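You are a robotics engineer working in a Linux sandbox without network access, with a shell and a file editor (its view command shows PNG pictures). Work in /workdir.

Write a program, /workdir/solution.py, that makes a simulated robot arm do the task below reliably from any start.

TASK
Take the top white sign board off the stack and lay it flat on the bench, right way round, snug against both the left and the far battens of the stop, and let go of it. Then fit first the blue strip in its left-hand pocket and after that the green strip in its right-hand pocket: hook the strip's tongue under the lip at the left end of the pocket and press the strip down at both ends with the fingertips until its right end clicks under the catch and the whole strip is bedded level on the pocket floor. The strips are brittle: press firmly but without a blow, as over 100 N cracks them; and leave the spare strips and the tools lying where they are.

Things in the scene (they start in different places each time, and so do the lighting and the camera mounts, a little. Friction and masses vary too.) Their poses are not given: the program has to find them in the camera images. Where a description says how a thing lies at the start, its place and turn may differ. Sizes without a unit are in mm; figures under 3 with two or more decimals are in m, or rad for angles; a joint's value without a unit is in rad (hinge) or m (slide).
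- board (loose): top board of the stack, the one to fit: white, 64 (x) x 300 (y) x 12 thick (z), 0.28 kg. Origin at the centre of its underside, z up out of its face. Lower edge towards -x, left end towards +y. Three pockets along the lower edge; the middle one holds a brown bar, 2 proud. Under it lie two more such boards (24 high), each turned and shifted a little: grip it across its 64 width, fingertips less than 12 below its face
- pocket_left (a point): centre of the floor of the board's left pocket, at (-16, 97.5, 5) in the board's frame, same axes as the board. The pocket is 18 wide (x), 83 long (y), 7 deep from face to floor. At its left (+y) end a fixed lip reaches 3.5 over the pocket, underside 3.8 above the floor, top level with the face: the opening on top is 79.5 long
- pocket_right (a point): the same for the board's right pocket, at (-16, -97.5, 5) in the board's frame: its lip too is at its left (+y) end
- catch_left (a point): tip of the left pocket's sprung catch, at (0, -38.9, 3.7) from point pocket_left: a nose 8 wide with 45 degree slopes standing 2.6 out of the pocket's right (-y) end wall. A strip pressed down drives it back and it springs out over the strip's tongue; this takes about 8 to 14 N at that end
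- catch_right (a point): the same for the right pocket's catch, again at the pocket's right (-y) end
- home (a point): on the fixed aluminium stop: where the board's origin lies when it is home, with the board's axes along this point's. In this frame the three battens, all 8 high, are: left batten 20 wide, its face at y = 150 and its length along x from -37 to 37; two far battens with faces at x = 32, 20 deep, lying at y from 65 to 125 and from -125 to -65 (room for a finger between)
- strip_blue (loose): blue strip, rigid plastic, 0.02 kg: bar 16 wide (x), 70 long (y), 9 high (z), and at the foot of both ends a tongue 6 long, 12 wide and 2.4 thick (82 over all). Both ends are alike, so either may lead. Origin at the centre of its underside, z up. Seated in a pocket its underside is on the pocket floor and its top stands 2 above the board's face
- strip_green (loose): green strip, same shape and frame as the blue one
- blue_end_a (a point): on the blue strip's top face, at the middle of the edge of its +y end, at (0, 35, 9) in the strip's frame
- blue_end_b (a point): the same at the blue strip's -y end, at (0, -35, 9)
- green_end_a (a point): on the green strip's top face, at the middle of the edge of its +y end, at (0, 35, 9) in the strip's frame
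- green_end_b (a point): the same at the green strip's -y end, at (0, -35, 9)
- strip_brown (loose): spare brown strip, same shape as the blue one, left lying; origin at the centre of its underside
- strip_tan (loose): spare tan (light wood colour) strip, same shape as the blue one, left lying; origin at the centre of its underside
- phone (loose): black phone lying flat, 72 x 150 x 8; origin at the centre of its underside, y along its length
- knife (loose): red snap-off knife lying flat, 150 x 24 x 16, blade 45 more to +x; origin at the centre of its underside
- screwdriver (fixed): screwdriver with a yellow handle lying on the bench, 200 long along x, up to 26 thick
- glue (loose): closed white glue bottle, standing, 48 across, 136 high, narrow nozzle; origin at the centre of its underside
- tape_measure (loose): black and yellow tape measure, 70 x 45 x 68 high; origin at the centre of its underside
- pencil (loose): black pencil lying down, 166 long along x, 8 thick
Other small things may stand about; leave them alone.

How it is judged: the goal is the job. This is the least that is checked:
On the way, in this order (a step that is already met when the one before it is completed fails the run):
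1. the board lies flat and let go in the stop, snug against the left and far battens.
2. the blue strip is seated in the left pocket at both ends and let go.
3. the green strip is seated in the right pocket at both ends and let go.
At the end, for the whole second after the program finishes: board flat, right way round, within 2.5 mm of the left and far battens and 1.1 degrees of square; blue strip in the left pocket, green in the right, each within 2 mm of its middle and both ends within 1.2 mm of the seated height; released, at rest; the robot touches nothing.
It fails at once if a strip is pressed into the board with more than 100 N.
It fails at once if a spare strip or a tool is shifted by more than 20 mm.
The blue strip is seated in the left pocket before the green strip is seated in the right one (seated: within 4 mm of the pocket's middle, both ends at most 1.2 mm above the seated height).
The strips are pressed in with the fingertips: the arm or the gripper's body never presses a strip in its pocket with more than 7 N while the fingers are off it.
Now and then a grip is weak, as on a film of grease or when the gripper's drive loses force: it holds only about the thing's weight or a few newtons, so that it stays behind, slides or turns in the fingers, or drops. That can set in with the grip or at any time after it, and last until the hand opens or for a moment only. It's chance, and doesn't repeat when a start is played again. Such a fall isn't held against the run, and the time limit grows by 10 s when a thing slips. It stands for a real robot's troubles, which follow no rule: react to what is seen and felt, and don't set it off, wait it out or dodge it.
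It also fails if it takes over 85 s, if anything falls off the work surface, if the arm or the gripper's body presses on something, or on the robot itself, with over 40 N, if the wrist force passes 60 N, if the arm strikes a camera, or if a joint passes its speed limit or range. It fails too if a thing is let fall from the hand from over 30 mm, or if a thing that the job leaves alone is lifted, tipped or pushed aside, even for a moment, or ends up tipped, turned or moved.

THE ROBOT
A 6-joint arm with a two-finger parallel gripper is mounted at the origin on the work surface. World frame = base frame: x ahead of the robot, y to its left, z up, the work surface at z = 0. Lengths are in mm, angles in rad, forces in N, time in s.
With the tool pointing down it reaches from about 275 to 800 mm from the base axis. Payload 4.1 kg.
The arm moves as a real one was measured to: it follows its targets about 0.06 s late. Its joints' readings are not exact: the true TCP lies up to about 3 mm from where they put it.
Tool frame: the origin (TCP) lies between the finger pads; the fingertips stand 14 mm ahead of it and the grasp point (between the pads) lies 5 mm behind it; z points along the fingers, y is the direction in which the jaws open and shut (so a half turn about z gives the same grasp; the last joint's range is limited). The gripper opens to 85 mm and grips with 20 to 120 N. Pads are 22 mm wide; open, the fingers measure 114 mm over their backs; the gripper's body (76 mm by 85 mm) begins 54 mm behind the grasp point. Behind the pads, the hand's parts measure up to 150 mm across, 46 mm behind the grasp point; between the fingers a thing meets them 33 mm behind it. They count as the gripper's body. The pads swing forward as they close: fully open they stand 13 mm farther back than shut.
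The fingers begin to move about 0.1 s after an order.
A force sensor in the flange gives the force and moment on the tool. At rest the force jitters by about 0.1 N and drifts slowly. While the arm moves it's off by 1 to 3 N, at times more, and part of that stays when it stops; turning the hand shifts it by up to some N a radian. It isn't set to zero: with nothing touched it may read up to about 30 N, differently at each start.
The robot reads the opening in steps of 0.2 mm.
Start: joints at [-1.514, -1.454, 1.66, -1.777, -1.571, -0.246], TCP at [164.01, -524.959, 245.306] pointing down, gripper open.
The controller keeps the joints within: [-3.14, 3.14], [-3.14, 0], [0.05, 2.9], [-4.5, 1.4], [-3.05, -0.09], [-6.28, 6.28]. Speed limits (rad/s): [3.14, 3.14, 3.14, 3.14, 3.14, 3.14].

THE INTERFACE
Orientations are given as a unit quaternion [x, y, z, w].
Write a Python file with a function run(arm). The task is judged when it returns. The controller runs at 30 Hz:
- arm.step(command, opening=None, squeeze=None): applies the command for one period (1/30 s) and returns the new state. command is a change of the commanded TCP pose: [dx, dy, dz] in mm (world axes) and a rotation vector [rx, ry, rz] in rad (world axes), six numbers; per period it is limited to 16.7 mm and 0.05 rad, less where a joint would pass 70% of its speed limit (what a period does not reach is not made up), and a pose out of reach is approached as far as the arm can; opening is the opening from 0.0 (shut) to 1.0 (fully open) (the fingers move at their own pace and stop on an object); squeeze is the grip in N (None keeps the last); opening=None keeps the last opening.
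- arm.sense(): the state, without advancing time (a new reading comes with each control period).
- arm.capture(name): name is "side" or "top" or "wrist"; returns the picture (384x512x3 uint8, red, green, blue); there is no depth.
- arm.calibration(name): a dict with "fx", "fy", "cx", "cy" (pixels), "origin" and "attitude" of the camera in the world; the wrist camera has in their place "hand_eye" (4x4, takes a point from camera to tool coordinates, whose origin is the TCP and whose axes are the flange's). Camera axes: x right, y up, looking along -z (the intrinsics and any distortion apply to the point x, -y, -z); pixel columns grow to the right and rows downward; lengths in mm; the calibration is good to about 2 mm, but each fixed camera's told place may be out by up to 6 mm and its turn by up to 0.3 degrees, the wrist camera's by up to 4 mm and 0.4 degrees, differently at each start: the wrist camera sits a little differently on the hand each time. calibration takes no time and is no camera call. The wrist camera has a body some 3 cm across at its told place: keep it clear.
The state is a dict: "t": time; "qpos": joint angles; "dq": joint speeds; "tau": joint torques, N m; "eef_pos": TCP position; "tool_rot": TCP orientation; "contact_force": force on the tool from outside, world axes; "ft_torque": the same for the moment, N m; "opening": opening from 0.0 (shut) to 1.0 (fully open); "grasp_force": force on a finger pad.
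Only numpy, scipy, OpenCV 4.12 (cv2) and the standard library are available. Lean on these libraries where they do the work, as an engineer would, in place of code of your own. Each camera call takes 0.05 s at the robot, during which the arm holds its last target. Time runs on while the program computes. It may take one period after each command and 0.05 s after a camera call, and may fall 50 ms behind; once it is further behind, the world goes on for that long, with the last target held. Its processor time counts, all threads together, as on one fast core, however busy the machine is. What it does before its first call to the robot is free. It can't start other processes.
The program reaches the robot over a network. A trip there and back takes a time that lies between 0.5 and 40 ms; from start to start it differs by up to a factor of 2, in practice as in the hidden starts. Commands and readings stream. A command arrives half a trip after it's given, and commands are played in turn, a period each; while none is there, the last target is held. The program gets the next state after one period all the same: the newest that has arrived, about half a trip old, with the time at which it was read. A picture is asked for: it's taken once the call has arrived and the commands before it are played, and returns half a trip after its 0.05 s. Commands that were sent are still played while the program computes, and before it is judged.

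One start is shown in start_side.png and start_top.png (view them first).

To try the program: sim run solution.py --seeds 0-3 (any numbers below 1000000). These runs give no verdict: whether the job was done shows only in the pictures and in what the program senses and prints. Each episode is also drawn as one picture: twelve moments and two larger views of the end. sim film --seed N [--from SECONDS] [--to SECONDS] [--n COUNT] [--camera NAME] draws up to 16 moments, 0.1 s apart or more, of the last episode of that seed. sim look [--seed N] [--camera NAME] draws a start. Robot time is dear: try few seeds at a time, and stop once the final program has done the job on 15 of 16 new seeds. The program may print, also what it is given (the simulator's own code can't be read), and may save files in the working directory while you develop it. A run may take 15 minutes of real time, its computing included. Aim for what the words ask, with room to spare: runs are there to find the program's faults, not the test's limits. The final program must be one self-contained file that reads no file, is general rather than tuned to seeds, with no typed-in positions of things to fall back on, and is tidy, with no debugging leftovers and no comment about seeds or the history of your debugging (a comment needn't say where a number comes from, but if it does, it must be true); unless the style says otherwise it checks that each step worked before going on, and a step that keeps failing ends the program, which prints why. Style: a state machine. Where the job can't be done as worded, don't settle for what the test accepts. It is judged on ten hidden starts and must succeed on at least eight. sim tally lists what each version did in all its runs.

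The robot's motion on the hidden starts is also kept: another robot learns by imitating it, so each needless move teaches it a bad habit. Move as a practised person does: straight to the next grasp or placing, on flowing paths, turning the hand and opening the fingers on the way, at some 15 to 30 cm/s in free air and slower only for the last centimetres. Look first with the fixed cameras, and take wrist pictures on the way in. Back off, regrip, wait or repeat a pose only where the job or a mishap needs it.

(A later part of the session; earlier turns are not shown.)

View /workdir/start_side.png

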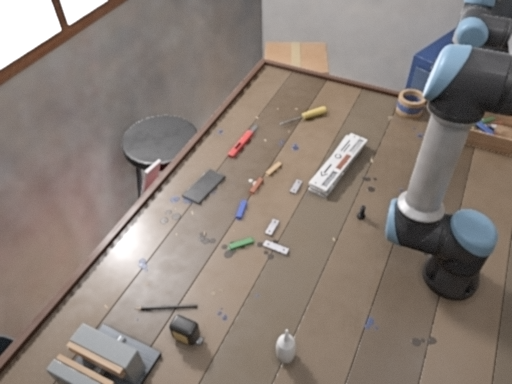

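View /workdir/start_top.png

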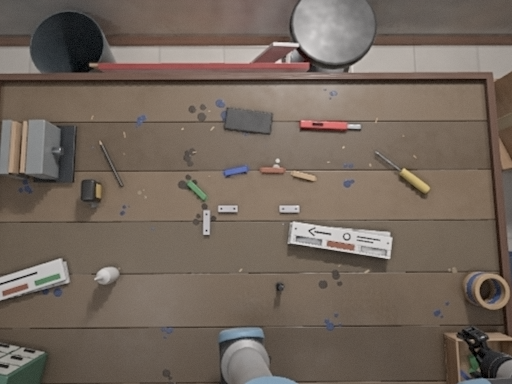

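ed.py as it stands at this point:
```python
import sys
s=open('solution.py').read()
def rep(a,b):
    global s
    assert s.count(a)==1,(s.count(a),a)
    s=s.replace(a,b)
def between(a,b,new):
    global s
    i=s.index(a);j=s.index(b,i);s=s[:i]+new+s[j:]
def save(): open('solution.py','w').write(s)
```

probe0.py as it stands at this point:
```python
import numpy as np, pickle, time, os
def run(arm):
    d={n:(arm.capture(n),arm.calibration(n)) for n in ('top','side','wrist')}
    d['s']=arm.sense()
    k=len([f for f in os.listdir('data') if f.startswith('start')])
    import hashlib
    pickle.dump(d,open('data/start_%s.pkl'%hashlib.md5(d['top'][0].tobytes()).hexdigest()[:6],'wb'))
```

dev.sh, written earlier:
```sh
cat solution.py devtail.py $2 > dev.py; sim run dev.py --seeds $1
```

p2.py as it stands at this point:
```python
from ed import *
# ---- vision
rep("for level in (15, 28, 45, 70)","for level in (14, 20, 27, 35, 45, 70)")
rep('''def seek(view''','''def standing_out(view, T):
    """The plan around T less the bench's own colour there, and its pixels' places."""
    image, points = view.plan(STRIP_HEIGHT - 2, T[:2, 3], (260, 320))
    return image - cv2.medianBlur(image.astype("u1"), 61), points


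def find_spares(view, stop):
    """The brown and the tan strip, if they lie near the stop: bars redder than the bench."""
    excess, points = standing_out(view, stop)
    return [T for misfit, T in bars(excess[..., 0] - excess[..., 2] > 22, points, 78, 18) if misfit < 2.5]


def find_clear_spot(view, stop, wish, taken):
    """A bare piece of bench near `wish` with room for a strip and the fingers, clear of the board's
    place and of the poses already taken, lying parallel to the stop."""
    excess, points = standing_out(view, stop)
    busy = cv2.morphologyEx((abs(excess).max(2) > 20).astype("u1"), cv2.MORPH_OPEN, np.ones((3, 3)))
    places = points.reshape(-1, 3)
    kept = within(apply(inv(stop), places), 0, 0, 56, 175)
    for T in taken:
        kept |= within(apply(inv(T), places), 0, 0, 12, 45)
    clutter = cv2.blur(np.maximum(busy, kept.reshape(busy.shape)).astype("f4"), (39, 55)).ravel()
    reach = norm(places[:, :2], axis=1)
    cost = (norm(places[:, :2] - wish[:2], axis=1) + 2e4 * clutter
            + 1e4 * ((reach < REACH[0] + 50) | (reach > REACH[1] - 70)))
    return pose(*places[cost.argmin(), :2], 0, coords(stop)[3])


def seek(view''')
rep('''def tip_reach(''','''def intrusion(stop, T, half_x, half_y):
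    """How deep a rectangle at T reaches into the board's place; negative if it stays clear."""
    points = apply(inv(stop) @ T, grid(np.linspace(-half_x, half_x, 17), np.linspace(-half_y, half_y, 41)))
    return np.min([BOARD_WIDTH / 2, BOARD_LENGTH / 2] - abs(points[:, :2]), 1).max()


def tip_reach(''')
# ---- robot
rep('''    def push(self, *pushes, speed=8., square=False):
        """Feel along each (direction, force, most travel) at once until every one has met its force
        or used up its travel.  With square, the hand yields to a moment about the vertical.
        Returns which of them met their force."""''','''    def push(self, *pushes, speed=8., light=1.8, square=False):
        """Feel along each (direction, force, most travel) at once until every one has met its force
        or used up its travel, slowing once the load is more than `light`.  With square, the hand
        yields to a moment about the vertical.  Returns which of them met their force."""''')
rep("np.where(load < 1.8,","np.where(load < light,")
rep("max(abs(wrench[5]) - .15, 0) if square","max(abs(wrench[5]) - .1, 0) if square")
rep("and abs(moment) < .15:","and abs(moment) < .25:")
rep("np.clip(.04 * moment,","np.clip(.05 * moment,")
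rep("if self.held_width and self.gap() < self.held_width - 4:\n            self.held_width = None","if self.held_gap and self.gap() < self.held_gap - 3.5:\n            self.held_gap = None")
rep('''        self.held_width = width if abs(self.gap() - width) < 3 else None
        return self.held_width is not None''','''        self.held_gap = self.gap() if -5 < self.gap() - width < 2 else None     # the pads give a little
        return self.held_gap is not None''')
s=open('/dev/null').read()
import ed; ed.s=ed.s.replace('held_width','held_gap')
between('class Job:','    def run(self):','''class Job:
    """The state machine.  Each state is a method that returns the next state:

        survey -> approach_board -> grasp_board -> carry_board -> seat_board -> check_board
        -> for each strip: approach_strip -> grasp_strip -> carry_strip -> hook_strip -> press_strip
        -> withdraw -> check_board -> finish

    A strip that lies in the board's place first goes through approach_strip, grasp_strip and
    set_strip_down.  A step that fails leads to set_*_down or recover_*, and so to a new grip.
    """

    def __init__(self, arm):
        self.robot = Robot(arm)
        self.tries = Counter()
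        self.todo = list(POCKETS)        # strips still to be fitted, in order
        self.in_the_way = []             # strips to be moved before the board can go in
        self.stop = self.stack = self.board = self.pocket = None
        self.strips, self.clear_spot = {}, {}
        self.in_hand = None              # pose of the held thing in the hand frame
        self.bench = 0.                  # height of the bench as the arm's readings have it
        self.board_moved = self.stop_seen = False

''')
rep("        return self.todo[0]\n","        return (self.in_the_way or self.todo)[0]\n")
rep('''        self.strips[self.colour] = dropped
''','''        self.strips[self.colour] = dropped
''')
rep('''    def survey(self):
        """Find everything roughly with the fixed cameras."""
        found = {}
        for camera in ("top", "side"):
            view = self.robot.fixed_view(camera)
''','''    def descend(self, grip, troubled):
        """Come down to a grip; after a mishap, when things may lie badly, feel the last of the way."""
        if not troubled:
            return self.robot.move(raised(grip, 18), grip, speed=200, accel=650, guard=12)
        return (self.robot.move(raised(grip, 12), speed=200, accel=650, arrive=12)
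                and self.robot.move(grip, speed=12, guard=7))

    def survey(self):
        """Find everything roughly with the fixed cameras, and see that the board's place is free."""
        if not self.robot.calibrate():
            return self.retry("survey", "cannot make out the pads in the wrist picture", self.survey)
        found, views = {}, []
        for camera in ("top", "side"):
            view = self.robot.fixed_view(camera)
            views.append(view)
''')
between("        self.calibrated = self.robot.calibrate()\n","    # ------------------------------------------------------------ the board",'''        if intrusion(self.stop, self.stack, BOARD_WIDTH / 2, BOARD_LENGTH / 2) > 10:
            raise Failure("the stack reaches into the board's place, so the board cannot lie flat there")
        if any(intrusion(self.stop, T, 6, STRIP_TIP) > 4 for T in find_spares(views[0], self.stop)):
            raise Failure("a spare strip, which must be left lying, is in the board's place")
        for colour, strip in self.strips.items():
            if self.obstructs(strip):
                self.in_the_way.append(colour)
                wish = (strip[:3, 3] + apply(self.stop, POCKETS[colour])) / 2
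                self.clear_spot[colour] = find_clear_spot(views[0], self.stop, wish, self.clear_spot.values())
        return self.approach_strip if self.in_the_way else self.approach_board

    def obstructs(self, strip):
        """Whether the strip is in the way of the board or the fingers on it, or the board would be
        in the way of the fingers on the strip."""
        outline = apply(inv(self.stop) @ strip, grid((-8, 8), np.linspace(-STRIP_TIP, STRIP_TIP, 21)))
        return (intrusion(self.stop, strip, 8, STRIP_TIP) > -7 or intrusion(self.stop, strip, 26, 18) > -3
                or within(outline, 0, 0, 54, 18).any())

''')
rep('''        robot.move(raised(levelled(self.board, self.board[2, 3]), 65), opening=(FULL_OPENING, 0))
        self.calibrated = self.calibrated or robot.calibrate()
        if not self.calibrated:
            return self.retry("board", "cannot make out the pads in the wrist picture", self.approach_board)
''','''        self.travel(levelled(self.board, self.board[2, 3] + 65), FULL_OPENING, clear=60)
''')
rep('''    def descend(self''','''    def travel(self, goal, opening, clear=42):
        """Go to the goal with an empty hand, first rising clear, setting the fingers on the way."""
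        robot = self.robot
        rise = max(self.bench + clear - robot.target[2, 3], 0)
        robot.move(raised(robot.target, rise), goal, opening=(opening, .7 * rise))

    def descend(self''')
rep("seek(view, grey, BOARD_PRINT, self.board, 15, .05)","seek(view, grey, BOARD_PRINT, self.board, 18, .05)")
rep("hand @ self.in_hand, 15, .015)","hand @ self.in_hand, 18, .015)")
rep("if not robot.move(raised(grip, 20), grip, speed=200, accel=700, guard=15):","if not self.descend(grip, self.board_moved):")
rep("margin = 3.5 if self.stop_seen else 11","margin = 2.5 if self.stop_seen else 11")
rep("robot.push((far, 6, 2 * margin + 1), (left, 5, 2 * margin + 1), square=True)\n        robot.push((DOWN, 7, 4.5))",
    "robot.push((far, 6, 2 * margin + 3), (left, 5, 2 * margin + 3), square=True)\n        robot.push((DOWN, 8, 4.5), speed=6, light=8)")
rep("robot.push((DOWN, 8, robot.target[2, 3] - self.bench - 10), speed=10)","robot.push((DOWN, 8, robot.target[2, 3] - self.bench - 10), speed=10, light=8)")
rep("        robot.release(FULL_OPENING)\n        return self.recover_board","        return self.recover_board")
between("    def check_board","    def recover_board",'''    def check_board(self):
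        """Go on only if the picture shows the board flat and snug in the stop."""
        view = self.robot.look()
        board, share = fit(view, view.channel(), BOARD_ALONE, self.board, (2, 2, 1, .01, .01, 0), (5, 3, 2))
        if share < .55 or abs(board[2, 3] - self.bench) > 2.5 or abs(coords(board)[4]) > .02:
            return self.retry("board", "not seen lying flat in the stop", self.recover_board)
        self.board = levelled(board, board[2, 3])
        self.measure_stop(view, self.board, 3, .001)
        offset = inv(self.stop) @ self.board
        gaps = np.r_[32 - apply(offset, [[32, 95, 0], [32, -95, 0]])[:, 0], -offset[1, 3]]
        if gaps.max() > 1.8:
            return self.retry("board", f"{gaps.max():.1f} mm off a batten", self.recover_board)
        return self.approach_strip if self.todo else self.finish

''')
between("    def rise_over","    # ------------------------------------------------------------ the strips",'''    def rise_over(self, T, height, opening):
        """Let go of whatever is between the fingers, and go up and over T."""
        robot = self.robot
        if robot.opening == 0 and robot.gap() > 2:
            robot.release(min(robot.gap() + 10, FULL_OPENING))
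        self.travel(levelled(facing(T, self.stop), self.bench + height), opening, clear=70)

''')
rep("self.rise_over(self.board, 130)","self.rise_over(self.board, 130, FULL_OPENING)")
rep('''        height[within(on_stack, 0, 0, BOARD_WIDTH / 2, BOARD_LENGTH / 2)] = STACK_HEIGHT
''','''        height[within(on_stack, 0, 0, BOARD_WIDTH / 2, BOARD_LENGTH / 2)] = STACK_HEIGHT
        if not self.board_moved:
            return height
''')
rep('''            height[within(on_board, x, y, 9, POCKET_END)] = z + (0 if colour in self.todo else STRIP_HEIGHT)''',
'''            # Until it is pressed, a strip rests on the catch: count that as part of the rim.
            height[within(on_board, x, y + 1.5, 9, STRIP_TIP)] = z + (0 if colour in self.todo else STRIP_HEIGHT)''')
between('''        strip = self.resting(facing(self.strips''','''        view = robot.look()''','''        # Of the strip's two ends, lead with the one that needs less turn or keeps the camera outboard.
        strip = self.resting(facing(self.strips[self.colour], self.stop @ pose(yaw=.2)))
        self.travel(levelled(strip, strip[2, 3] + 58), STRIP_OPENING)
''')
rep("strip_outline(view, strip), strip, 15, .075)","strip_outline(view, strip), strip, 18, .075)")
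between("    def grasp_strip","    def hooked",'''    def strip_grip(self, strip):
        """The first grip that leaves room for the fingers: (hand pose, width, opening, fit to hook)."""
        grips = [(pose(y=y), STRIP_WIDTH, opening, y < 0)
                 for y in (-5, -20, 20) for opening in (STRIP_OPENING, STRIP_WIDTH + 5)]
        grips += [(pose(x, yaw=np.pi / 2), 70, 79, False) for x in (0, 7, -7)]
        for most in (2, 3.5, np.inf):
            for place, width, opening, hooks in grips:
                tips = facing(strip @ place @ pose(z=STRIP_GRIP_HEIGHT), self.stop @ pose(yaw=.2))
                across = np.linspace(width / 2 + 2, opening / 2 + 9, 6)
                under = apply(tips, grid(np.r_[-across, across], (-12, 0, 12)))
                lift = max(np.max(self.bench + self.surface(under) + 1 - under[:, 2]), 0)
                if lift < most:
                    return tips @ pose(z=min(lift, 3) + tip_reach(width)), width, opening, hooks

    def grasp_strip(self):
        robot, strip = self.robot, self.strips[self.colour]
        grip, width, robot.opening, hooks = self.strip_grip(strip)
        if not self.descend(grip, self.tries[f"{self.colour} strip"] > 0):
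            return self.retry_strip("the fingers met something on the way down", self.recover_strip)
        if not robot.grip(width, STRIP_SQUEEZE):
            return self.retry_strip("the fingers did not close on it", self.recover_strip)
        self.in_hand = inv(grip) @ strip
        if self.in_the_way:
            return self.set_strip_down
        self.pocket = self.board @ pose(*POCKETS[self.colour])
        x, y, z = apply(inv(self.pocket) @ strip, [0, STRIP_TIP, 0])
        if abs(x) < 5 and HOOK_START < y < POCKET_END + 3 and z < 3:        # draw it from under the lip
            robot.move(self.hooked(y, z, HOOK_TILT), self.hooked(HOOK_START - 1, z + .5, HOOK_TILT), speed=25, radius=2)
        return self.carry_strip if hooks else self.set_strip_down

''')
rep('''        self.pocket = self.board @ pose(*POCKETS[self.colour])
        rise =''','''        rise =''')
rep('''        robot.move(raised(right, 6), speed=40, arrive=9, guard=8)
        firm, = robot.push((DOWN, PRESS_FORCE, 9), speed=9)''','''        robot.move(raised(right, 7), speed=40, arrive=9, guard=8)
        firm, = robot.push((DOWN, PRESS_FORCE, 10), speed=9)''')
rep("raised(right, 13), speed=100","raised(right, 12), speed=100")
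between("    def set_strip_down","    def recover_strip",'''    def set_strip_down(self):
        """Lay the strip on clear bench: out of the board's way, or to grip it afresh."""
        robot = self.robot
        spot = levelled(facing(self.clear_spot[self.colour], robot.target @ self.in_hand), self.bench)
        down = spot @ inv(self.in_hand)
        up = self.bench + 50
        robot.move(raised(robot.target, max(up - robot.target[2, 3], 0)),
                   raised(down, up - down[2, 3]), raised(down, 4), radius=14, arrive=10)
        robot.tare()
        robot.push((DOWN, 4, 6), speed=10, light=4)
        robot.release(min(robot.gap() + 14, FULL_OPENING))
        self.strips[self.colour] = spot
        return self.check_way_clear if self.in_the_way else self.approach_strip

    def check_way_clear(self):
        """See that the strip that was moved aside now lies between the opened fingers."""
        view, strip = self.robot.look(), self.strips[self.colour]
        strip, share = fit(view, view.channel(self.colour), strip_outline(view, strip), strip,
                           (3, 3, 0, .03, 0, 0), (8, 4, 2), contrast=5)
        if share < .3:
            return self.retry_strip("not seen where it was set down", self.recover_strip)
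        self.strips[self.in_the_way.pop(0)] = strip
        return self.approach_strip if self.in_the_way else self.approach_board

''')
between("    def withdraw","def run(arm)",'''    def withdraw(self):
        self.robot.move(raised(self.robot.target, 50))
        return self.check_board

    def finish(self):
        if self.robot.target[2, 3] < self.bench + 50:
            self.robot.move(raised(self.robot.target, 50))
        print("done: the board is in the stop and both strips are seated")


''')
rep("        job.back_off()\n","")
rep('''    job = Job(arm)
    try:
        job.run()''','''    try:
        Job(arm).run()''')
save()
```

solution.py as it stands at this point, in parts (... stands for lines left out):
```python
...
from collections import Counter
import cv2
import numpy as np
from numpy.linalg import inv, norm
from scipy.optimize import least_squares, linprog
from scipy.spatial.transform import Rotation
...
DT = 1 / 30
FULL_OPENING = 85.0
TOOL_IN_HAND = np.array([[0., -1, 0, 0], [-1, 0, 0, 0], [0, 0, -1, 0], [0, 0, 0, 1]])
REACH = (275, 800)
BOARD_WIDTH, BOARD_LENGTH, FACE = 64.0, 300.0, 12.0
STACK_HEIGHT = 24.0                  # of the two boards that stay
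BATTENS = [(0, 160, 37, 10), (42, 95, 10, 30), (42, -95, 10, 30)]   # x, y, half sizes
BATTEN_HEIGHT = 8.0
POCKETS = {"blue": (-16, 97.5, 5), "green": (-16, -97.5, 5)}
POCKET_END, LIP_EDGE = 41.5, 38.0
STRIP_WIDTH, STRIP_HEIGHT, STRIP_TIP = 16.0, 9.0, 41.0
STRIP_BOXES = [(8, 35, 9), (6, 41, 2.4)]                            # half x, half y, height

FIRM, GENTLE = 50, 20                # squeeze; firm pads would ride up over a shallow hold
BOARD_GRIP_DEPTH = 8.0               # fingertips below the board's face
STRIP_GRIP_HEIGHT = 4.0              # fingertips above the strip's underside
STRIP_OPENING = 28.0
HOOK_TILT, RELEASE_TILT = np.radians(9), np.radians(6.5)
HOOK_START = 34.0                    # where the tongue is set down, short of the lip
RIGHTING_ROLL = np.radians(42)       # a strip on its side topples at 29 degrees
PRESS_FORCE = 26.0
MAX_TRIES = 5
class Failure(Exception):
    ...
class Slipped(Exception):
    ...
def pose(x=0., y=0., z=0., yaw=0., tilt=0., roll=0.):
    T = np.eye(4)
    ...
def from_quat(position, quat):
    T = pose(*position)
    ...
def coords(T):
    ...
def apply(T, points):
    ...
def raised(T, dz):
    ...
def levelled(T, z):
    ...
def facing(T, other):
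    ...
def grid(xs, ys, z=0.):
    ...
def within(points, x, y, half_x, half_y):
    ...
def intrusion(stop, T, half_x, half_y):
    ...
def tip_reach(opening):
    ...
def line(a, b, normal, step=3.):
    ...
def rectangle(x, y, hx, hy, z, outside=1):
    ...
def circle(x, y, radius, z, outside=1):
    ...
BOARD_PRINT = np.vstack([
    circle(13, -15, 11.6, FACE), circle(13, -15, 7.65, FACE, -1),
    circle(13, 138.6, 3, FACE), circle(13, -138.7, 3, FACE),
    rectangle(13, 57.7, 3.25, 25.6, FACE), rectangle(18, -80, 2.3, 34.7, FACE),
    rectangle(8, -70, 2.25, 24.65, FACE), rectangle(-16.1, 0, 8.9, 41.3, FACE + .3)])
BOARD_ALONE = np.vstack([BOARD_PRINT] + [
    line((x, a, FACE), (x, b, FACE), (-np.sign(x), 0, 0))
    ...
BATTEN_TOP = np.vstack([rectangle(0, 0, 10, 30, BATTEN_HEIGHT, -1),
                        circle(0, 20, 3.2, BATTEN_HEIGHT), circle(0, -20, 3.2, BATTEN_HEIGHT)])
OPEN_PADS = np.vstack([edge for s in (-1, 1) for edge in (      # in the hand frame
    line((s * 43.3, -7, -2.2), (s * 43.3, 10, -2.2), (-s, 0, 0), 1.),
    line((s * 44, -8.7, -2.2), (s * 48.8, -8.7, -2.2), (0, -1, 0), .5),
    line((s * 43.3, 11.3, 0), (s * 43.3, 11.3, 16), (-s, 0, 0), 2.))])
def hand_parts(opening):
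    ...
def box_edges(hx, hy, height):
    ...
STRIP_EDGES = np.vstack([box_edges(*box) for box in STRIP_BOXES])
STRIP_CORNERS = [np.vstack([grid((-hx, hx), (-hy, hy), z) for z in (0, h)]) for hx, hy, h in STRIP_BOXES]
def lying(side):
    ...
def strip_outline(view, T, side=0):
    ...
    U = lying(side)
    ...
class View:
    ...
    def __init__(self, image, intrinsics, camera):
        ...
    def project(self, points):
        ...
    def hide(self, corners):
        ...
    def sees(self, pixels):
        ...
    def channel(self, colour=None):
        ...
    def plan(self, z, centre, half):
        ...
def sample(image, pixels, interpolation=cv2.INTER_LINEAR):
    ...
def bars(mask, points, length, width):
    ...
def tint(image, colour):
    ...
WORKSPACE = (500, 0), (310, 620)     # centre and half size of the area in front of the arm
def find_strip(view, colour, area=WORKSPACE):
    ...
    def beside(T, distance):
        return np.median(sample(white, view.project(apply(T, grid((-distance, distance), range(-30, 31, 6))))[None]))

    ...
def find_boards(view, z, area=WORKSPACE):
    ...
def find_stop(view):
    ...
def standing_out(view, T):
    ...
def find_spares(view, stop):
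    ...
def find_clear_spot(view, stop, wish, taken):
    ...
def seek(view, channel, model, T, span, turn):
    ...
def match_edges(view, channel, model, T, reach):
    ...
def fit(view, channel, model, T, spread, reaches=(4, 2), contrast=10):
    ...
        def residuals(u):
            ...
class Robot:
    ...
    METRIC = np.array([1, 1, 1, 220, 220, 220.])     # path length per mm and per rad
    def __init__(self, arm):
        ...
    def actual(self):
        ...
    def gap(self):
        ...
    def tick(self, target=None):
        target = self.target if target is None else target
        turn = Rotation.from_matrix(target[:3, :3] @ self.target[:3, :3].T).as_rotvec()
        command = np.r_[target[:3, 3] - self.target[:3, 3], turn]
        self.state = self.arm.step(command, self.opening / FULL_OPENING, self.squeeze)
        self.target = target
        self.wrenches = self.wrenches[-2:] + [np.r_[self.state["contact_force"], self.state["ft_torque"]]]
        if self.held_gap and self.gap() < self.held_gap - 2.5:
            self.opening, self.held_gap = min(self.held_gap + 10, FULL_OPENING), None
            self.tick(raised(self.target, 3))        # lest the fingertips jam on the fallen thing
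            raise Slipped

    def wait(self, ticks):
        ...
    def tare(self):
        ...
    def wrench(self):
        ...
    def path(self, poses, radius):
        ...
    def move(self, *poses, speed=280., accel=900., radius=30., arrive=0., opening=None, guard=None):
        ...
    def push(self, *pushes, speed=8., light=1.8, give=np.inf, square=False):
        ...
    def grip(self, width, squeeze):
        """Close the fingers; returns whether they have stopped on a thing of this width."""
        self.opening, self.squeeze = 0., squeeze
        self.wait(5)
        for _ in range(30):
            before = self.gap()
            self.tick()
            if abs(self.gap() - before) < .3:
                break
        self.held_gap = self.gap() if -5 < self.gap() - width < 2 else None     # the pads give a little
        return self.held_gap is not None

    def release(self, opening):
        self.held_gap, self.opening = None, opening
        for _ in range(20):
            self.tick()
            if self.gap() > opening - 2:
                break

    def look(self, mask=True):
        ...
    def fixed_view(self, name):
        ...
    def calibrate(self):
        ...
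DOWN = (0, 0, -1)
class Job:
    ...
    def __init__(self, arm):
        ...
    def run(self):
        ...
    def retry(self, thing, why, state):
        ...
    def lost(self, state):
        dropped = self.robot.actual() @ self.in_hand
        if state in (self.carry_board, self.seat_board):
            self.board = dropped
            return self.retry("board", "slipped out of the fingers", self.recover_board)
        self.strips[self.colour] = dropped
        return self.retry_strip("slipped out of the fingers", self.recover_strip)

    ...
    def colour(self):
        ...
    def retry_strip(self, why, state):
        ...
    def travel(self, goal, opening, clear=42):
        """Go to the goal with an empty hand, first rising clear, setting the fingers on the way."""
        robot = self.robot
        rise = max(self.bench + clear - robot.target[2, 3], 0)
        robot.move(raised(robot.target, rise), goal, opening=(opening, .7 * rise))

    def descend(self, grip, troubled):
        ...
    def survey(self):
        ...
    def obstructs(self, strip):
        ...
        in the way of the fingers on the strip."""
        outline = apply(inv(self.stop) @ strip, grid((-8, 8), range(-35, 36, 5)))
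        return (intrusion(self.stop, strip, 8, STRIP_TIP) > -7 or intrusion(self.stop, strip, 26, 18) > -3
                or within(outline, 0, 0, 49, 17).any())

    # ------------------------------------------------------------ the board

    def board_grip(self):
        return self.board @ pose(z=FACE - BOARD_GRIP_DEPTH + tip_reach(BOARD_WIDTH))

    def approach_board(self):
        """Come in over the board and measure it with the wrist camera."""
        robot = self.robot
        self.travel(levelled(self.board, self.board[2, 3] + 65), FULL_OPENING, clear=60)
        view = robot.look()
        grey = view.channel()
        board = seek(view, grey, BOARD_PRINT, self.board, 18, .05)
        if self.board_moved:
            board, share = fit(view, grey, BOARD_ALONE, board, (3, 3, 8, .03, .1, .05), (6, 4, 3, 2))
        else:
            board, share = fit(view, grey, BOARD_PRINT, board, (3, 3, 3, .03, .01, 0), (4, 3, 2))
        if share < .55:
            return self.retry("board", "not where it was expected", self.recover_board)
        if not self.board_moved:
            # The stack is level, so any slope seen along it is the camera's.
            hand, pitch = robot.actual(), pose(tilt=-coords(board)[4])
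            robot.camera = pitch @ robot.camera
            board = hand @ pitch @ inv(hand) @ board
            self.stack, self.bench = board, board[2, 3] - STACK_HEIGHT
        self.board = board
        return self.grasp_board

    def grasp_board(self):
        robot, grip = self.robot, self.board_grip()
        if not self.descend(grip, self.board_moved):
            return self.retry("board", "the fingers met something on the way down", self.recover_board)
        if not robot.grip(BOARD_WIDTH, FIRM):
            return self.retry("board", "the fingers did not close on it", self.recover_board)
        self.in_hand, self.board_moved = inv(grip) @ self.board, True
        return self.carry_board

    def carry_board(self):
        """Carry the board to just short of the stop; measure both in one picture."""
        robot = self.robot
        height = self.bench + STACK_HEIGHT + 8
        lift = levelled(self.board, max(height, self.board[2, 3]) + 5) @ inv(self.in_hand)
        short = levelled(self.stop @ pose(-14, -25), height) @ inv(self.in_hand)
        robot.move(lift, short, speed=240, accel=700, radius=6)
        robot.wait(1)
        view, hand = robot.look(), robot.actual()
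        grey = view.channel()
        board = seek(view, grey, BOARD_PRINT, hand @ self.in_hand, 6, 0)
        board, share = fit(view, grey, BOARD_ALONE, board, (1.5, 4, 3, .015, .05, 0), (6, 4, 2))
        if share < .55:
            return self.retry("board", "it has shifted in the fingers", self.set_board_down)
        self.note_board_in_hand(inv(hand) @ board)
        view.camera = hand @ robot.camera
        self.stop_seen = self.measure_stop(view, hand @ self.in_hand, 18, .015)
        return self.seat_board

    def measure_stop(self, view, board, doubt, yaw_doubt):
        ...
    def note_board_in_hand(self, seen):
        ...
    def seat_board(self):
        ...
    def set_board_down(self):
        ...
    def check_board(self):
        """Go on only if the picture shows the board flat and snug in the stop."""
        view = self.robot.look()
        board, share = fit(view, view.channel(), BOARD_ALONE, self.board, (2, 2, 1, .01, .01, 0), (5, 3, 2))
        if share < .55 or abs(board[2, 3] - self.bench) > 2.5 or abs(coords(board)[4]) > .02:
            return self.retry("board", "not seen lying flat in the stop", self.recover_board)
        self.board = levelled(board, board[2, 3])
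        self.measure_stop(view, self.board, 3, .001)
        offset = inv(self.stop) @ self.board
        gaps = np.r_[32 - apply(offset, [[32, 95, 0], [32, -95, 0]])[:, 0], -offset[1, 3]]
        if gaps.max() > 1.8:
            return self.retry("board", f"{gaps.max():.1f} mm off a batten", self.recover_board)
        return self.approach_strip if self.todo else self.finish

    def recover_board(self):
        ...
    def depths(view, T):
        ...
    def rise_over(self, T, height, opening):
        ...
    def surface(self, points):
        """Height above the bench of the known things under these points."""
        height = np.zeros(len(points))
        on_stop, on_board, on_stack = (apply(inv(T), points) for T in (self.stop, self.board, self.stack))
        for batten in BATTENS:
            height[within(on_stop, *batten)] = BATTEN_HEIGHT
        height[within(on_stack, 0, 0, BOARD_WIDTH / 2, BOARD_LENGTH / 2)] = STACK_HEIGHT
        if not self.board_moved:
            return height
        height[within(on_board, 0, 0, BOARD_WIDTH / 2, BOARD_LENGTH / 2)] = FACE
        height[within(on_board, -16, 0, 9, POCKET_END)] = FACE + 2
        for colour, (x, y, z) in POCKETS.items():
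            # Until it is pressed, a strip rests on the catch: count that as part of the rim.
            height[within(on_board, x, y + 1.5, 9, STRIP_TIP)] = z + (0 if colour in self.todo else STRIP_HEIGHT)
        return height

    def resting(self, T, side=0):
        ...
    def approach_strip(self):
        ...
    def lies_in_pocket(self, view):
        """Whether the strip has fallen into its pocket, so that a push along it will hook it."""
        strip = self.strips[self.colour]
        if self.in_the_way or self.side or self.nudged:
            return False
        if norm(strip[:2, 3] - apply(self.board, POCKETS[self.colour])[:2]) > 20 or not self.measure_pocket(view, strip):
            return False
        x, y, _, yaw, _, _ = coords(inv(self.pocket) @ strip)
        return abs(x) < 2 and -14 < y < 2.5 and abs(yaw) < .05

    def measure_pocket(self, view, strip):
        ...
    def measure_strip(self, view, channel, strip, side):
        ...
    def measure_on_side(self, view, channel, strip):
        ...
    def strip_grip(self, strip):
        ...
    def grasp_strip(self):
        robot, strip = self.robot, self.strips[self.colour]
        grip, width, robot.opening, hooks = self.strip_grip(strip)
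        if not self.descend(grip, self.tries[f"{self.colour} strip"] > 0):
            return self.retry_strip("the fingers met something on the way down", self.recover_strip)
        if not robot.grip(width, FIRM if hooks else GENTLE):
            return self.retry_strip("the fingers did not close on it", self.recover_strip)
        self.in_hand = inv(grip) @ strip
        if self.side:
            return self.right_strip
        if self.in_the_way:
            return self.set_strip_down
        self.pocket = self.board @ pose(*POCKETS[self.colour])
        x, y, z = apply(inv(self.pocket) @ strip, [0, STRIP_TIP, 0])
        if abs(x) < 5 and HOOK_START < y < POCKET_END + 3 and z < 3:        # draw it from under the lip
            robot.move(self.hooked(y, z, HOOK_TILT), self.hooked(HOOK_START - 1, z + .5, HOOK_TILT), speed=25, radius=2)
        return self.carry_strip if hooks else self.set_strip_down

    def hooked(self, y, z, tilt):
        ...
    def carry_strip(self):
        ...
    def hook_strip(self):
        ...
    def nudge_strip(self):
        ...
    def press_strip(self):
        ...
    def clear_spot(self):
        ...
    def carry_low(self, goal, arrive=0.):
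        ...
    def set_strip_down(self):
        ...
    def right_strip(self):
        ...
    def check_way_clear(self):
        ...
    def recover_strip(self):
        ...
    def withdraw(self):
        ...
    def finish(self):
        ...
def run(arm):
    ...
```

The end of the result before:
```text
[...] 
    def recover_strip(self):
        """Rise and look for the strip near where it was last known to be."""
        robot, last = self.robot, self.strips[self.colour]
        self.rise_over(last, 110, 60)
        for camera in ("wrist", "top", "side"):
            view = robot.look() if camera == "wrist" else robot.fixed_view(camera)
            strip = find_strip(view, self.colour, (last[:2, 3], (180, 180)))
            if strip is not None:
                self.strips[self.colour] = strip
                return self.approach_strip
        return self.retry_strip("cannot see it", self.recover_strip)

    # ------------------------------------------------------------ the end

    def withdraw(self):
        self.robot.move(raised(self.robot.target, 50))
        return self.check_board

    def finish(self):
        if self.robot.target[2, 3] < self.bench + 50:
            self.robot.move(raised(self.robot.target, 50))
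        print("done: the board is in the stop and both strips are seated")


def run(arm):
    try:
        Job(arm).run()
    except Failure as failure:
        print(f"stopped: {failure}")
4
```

```bash
cd /workdir; cat > p8.py <<'E'
from ed import *
import ed
rep("BOARD_GRIP_DEPTH =","PAD_GIVE = 4.7                       # an opening this far under a thing's width means it is gone\nBOARD_GRIP_DEPTH =")
rep('''        if self.held_gap and self.gap() < self.held_gap - 2.5:
            self.opening, self.held_gap = min(self.held_gap + 10, FULL_OPENING), None''','''        if self.held_gap and self.gap() < self.held_gap - PAD_GIVE:
            self.opening, self.held_gap = min(self.held_gap + 8, FULL_OPENING), None''')
between("        self.wait(5)\n","    def release",'''        for _ in range(30):
            before = self.gap()
            self.tick()
            if before < width + 2 and abs(self.gap() - before) < .3:
                break
        self.held_gap = width if -PAD_GIVE < self.gap() - width < 2 else None
        return self.held_gap is not None

''')
ed.s=ed.s.replace("held_gap","held_width")
rep("(self.carry_board, self.seat_board):","(self.carry_board, self.seat_board, self.set_board_down):")
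rep('''        board, share = fit(view, view.channel(), BOARD_ALONE, self.board, (2, 2, 1, .01, .01, 0), (5, 3, 2))''','''        grey = view.channel()
        board = seek(view, grey, BOARD_PRINT, self.board, 6, 0)
        board, share = fit(view, grey, BOARD_ALONE, board, (2, 2, 1, .01, .01, 0), (5, 3, 2))''')
rep('''        if norm(strip[:2, 3] - apply(self.board, POCKETS[self.colour])[:2]) > 20 or not self.measure_pocket(view, strip):''','''        near = norm(strip[:2, 3] - apply(self.board, POCKETS[self.colour])[:2]) < 20
        if not (near and self.measure_pocket(view, strip)):''')
rep("self.hooked(HOOK_START - 1, z + .5, HOOK_TILT), speed=25, radius=2)","self.hooked(HOOK_START - 1, z + .5, HOOK_TILT),\n                       speed=25, radius=2)")
rep('''            height[within(on_board, x, y + 1.5, 9, STRIP_TIP)] = z + (0 if colour in self.todo else STRIP_HEIGHT)''','''            filled = colour not in self.todo
            height[within(on_board, x, y + 1.5, 9, STRIP_TIP)] = z + filled * STRIP_HEIGHT''')
rep('''        return np.median(sample(white, view.project(apply(T, grid((-distance, distance), range(-30, 31, 6))))[None]))''','''        flanks = apply(T, grid((-distance, distance), range(-30, 31, 6)))
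        return np.median(sample(white, view.project(flanks)[None]))''')
between("    def board_grip","    def approach_board","")
rep("robot, grip = self.robot, self.board_grip()","robot = self.robot\n        grip = self.board @ pose(z=FACE - BOARD_GRIP_DEPTH + tip_reach(BOARD_WIDTH))")
save()
E
python3 p8.py; sim run solution.py --seeds 200-207
```

```text
seed 200: ran (27.67 s, 0.09 s of it while the program computed)
  peaks (forces smoothed over 0.04 s; joint_speed as a share of its limit): {'wrist_N': 21.77, 'joint_speed': 0.4}
  printed:
    done: the board is in the stop and both strips are seated
seed 201: ran (34.62 s, 0.09 s of it while the program computed)
  peaks (forces smoothed over 0.04 s; joint_speed as a share of its limit): {'wrist_N': 20.27, 'joint_speed': 0.37}
  printed:
    done: the board is in the stop and both strips are seated
seed 202: ran (35.85 s, 0.23 s of it while the program computed)
  peaks (forces smoothed over 0.04 s; joint_speed as a share of its limit): {'wrist_N': 19.93, 'joint_speed': 0.27}
  printed:
    board: 2.7 mm off a batten
    board: not where it was expected
    done: the board is in the stop and both strips are seated
seed 203: ran (29.37 s, 0.44 s of it while the program computed)
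  peaks (forces smoothed over 0.04 s; joint_speed as a share of its limit): {'wrist_N': 53.06, 'joint_speed': 0.43}
  printed:
    board: it met something on the way down
    board: the fingers did not close on it
    board: the fingers did not close on it
    board: the fingers did not close on it
    board: it met something on the way down
    stopped: gave up on the board after 5 tries: it met something on the way down
seed 204: ran (2.68 s, 0.53 s of it while the program computed)
  peaks (forces smoothed over 0.04 s; joint_speed as a share of its limit): {'wrist_N': 0.01, 'joint_speed': 0.0}
  printed:
    survey: cannot see: stop
    survey: cannot see: stop
    survey: cannot see: stop
    survey: cannot see: stop
    survey: cannot see: stop
    stopped: gave up on the survey after 5 tries: cannot see: stop
seed 205: ran (28.57 s, 0.18 s of it while the program computed)
  peaks (forces smoothed over 0.04 s; joint_speed as a share of its limit): {'wrist_N': 19.74, 'joint_speed': 0.45}
  printed:
    done: the board is in the stop and both strips are seated
seed 206: ran (27.47 s, 0.08 s of it while the program computed)
  peaks (forces smoothed over 0.04 s; joint_speed as a share of its limit): {'wrist_N': 23.1, 'joint_speed': 0.41}
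  printed:
    done: the board is in the stop and both strips are seated
seed 207: ran (28.17 s, 0.13 s of it while the program computed)
  peaks (forces smoothed over 0.04 s; joint_speed as a share of its limit): {'wrist_N': 20.81, 'joint_speed': 0.3}
  printed:
    done: the board is in the stop and both strips are seated
seed 200 drawn, picture: /workdir/pics/film_41_200.png
seed 201 drawn, picture: /workdir/pics/film_41_201.png
seed 202 drawn, picture: /workdir/pics/film_41_202.png
seed 203 drawn, picture: /workdir/pics/film_41_203.png
seed 205 drawn, picture: /workdir/pics/film_41_205.png
seed 206 drawn, picture: /workdir/pics/film_41_206.png
seed 207 drawn, picture: /workdir/pics/film_41_207.png
8 run
```

```bash
cd /workdir; f=$(sim look --seed 204 --camera top | awk '{print $2}'); g=$(sim look --seed 204 --camera side | awk '{print $2}'); h=$(sim look --seed 203 --camera top | awk '{print $2}'); cp $f looks/204.png; python3 -c "
import cv2,numpy as np
cv2.imwrite('pics/z.png',np.hstack([cv2.resize(cv2.imread(x)[80:320,100:420],None,fx=2,fy=2,interpolation=cv2.INTER_CUBIC) for x in ('$f','$g','$h')]))"; sim film --seed 203 --from 4 --to 12 --n 16 --camera wrist;  sim film --seed 202 --from 4.5 --to 13 --n 16 --camera wrist
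```

View /workdir/pics/z.png

View /workdir/pics/film_41_203.png

```text
picture: /workdir/pics/part_1_203.png
picture: /workdir/pics/part_2_202.png
```

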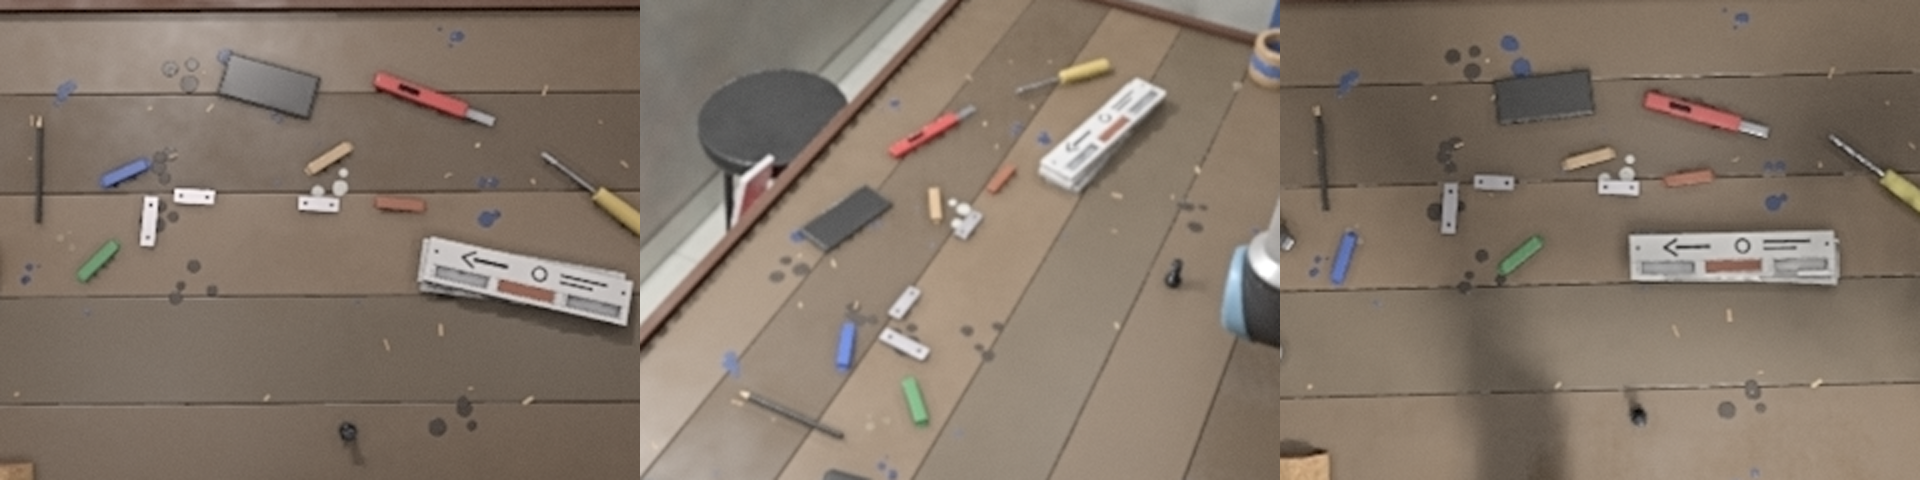

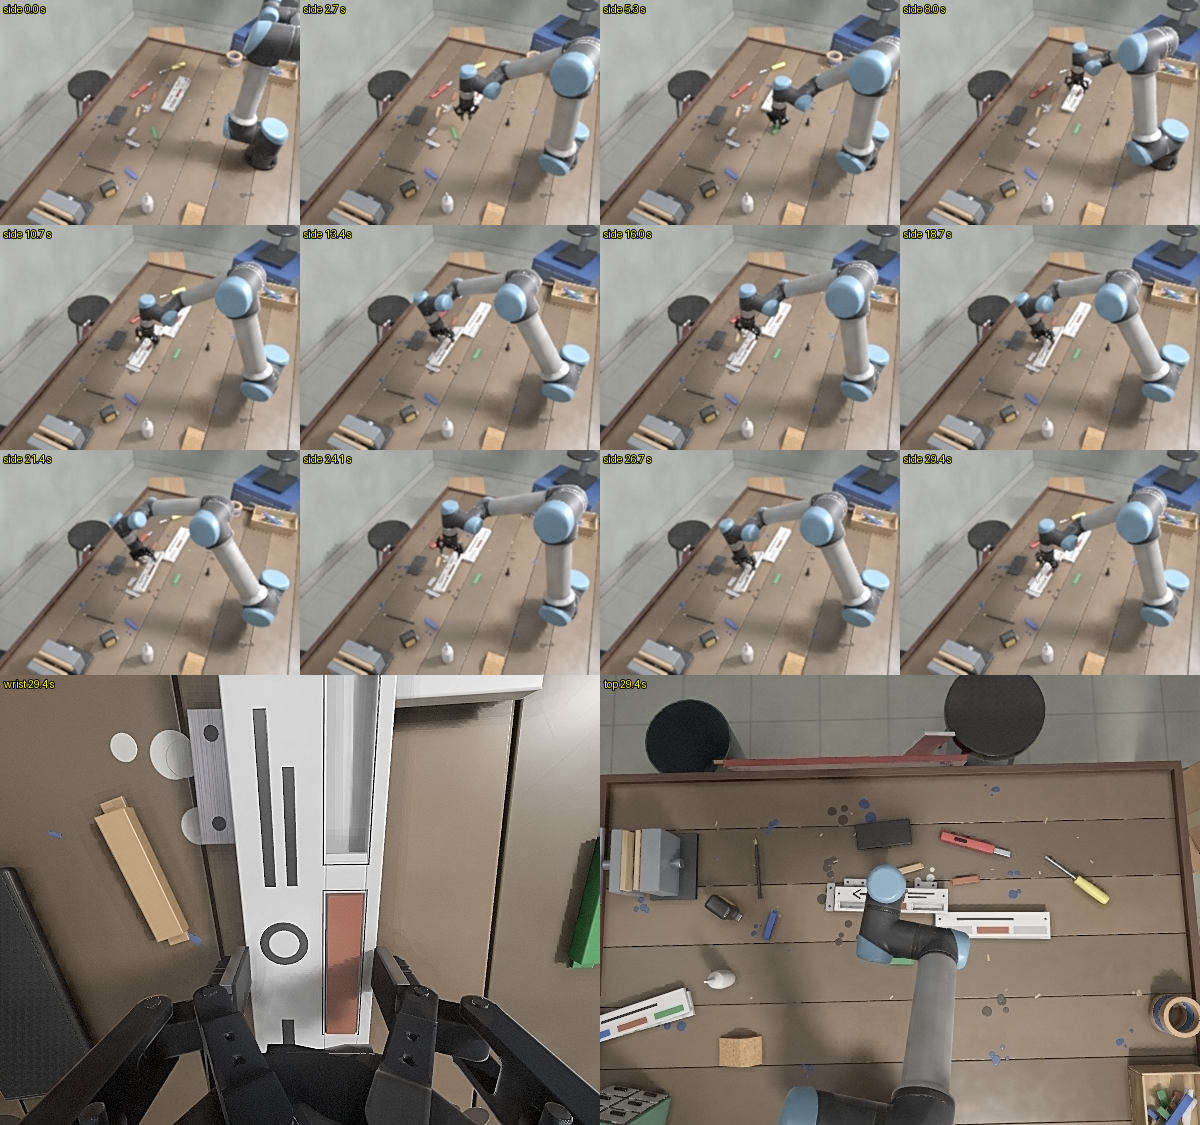

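View /workdir/pics/part_1_203.png

View /workdir/pics/part_2_202.png

```bash
cd /workdir; sh dev.sh 202 | head -42; sim run probe0.py --seeds 203-204 >/dev/null; ls -t data | head -3
```

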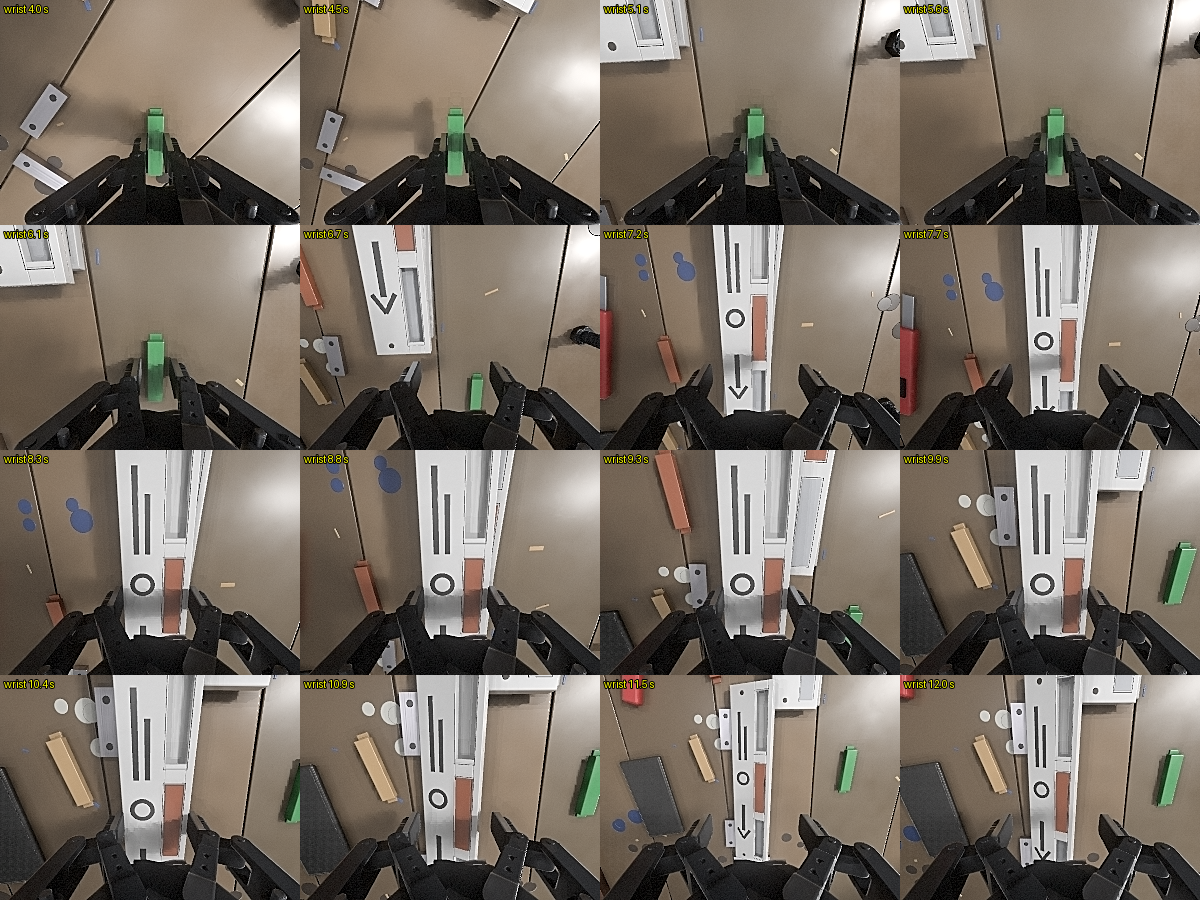

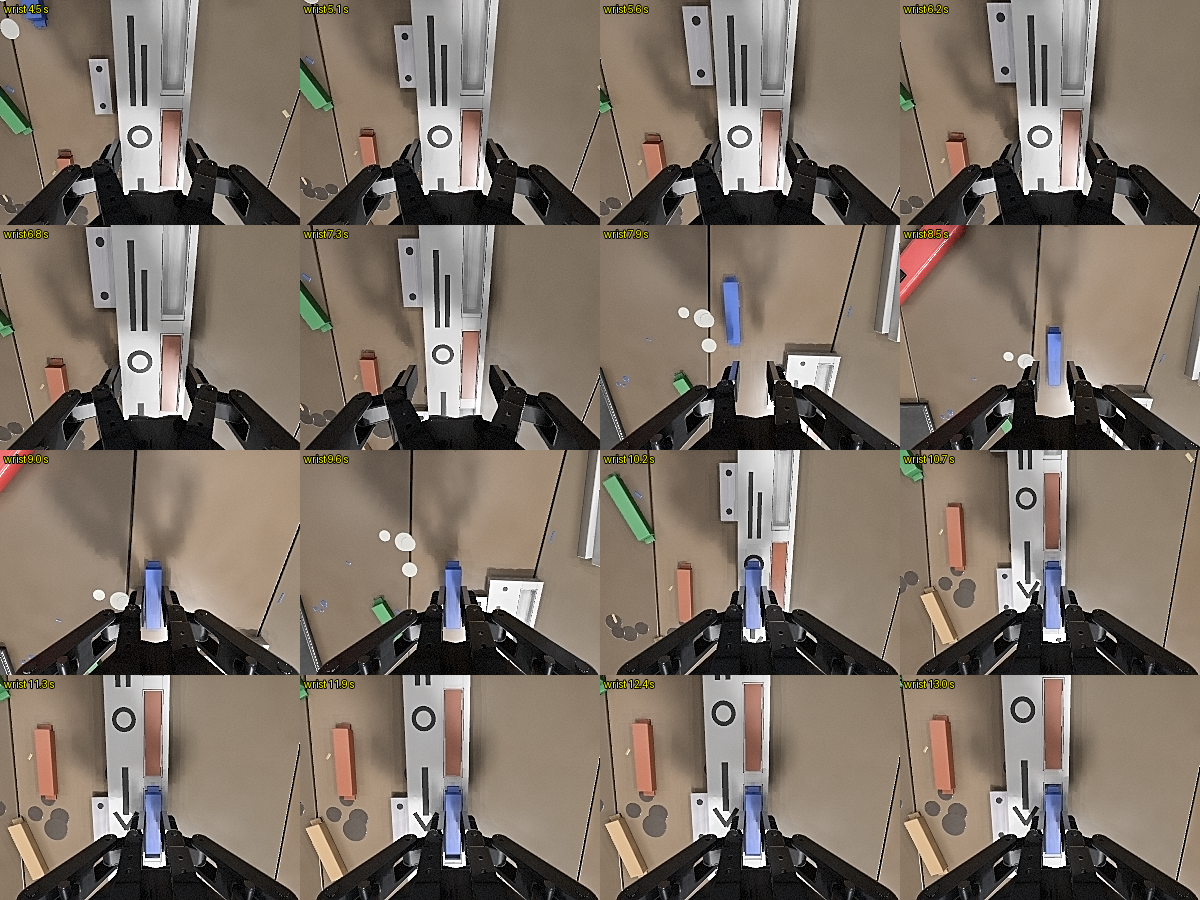

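```text
seed 202: ran (26.96 s, 0.16 s of it while the program computed)
  peaks (forces smoothed over 0.04 s; joint_speed as a share of its limit): {'wrist_N': 20.35, 'joint_speed': 0.27}
  printed:
      0.0 survey
            fit 1.00 [ 165.06 -519.55  244.34   17.35   -0.     -0.  ] d [ 2.62  4.85 -0.98 -0.    0.    0.  ]
      0.1 approach_board
            fit 0.98 [ 437.41 -250.21   23.14   13.99    0.16    0.  ] d [ 0.43  0.31 -0.86 -0.69  0.16  0.  ]
      2.1 grasp_board
      3.0 carry_board
            fit 0.97 [496.    55.43  30.42   2.72   0.01   0.04] d [ 0.03 -0.21 -0.47  0.04 -0.    0.  ]
            fit 1.00 [553.01  -8.97  -0.87   3.69   0.     0.  ] d [0.78 0.05 0.   1.04 0.   0.  ]
      4.8 seat_board
            push 0.6s [ True  True] [ 4.11  2.9   0.   -0.08] [-4.02 -5.22  0.65 -0.29] 
            push 0.3s [ True] [ 0.  0. -2. -0.] [-10.59  -4.79  12.99  -0.27] 
      6.8 check_board
            fit 0.98 [505.93  83.09  -0.59   3.48  -0.     0.  ] d [ 1.33 -0.11  0.28 -0.1  -0.    0.  ]
            fit 1.00 [553.54  -9.1   -0.87   3.67   0.     0.  ] d [-0.99 -0.17  0.   -0.03  0.    0.  ]
      6.9 approach_strip
            fit 0.96 [ 616.6  -108.73   -0.87    6.51    0.      0.  ] d [-0.61 -0.43  0.    0.53  0.    0.  ]
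            fit 0.94 [ 616.64 -108.74   -0.87    6.53    0.      0.  ] d [ 0.04 -0.02  0.    0.01  0.    0.  ]
      8.1 grasp_strip
      8.9 carry_strip
            fit 0.99 [484.39 173.54  30.75   3.5   -9.    -0.  ] d [ 0.06  0.4   0.   -0.    0.    0.  ]
            fit 0.94 [506.81  82.7   -0.59   3.5    0.     0.  ] d [ 0.86 -0.44  0.    0.02  0.    0.  ]
     10.6 hook_strip
            push 0.5s [ True] [ 0.    0.5  -3.16 -0.  ] [-0.3  -0.17  2.29 -0.  ] tip [ 0.03 34.01 -0.85]
            push 1.1s [ True  True] [ 0.    8.1   1.34 -0.  ] [ 0.11 -6.09  3.12 -0.  ] tip [ 0.19 41.63 -1.01]
     13.4 press_strip
            push 1.1s [ True] [ 0.    0.   -7.83 -0.  ] [-5.99  0.04 20.13  0.04] h 0.18
            push 0.3s [ True] [ 0.   0.  -2.2 -0. ] [-3.23 -1.42 12.77 -0.03] h 0.32
     16.1 approach_strip
            fit 0.90 [667.04  14.64  -0.87  30.18   0.     0.  ] d [ 0.36 -0.45  0.   -0.22  0.    0.  ]
            fit 0.90 [667.09  14.67  -0.87  30.16   0.     0.  ] d [ 0.06 -0.    0.   -0.01  0.    0.  ]
     17.5 grasp_strip
     18.3 carry_strip
            fit 0.91 [496.22 -21.33  30.8    3.47  -9.    -0.01] d [-0.    0.35  0.   -0.    0.   -0.  ]
            fit 0.96 [504.38  82.78  -0.59   3.45   0.     0.  ] d [-1.56 -0.21  0.   -0.02  0.    0.  ]
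     19.6 hook_strip
            push 0.6s [ True] [-0.    0.53 -3.38 -0.  ] [-0.73 -0.44  2.66 -0.01] tip [ 0.05 33.93 -1.3 ]
            push 0.9s [ True  True] [-0.    8.7   1.01 -0.  ] [-1.26 -6.52  3.79 -0.  ] tip [ 0.21 42.1  -1.48]
     22.4 press_strip
            push 1.1s [ True] [-0.    0.   -7.76  0.  ] [-6.42  2.88 20.2   0.03] h 0.17
start_3b13fa.pkl
start_0922bd.pkl
run_91b890.pkl
```

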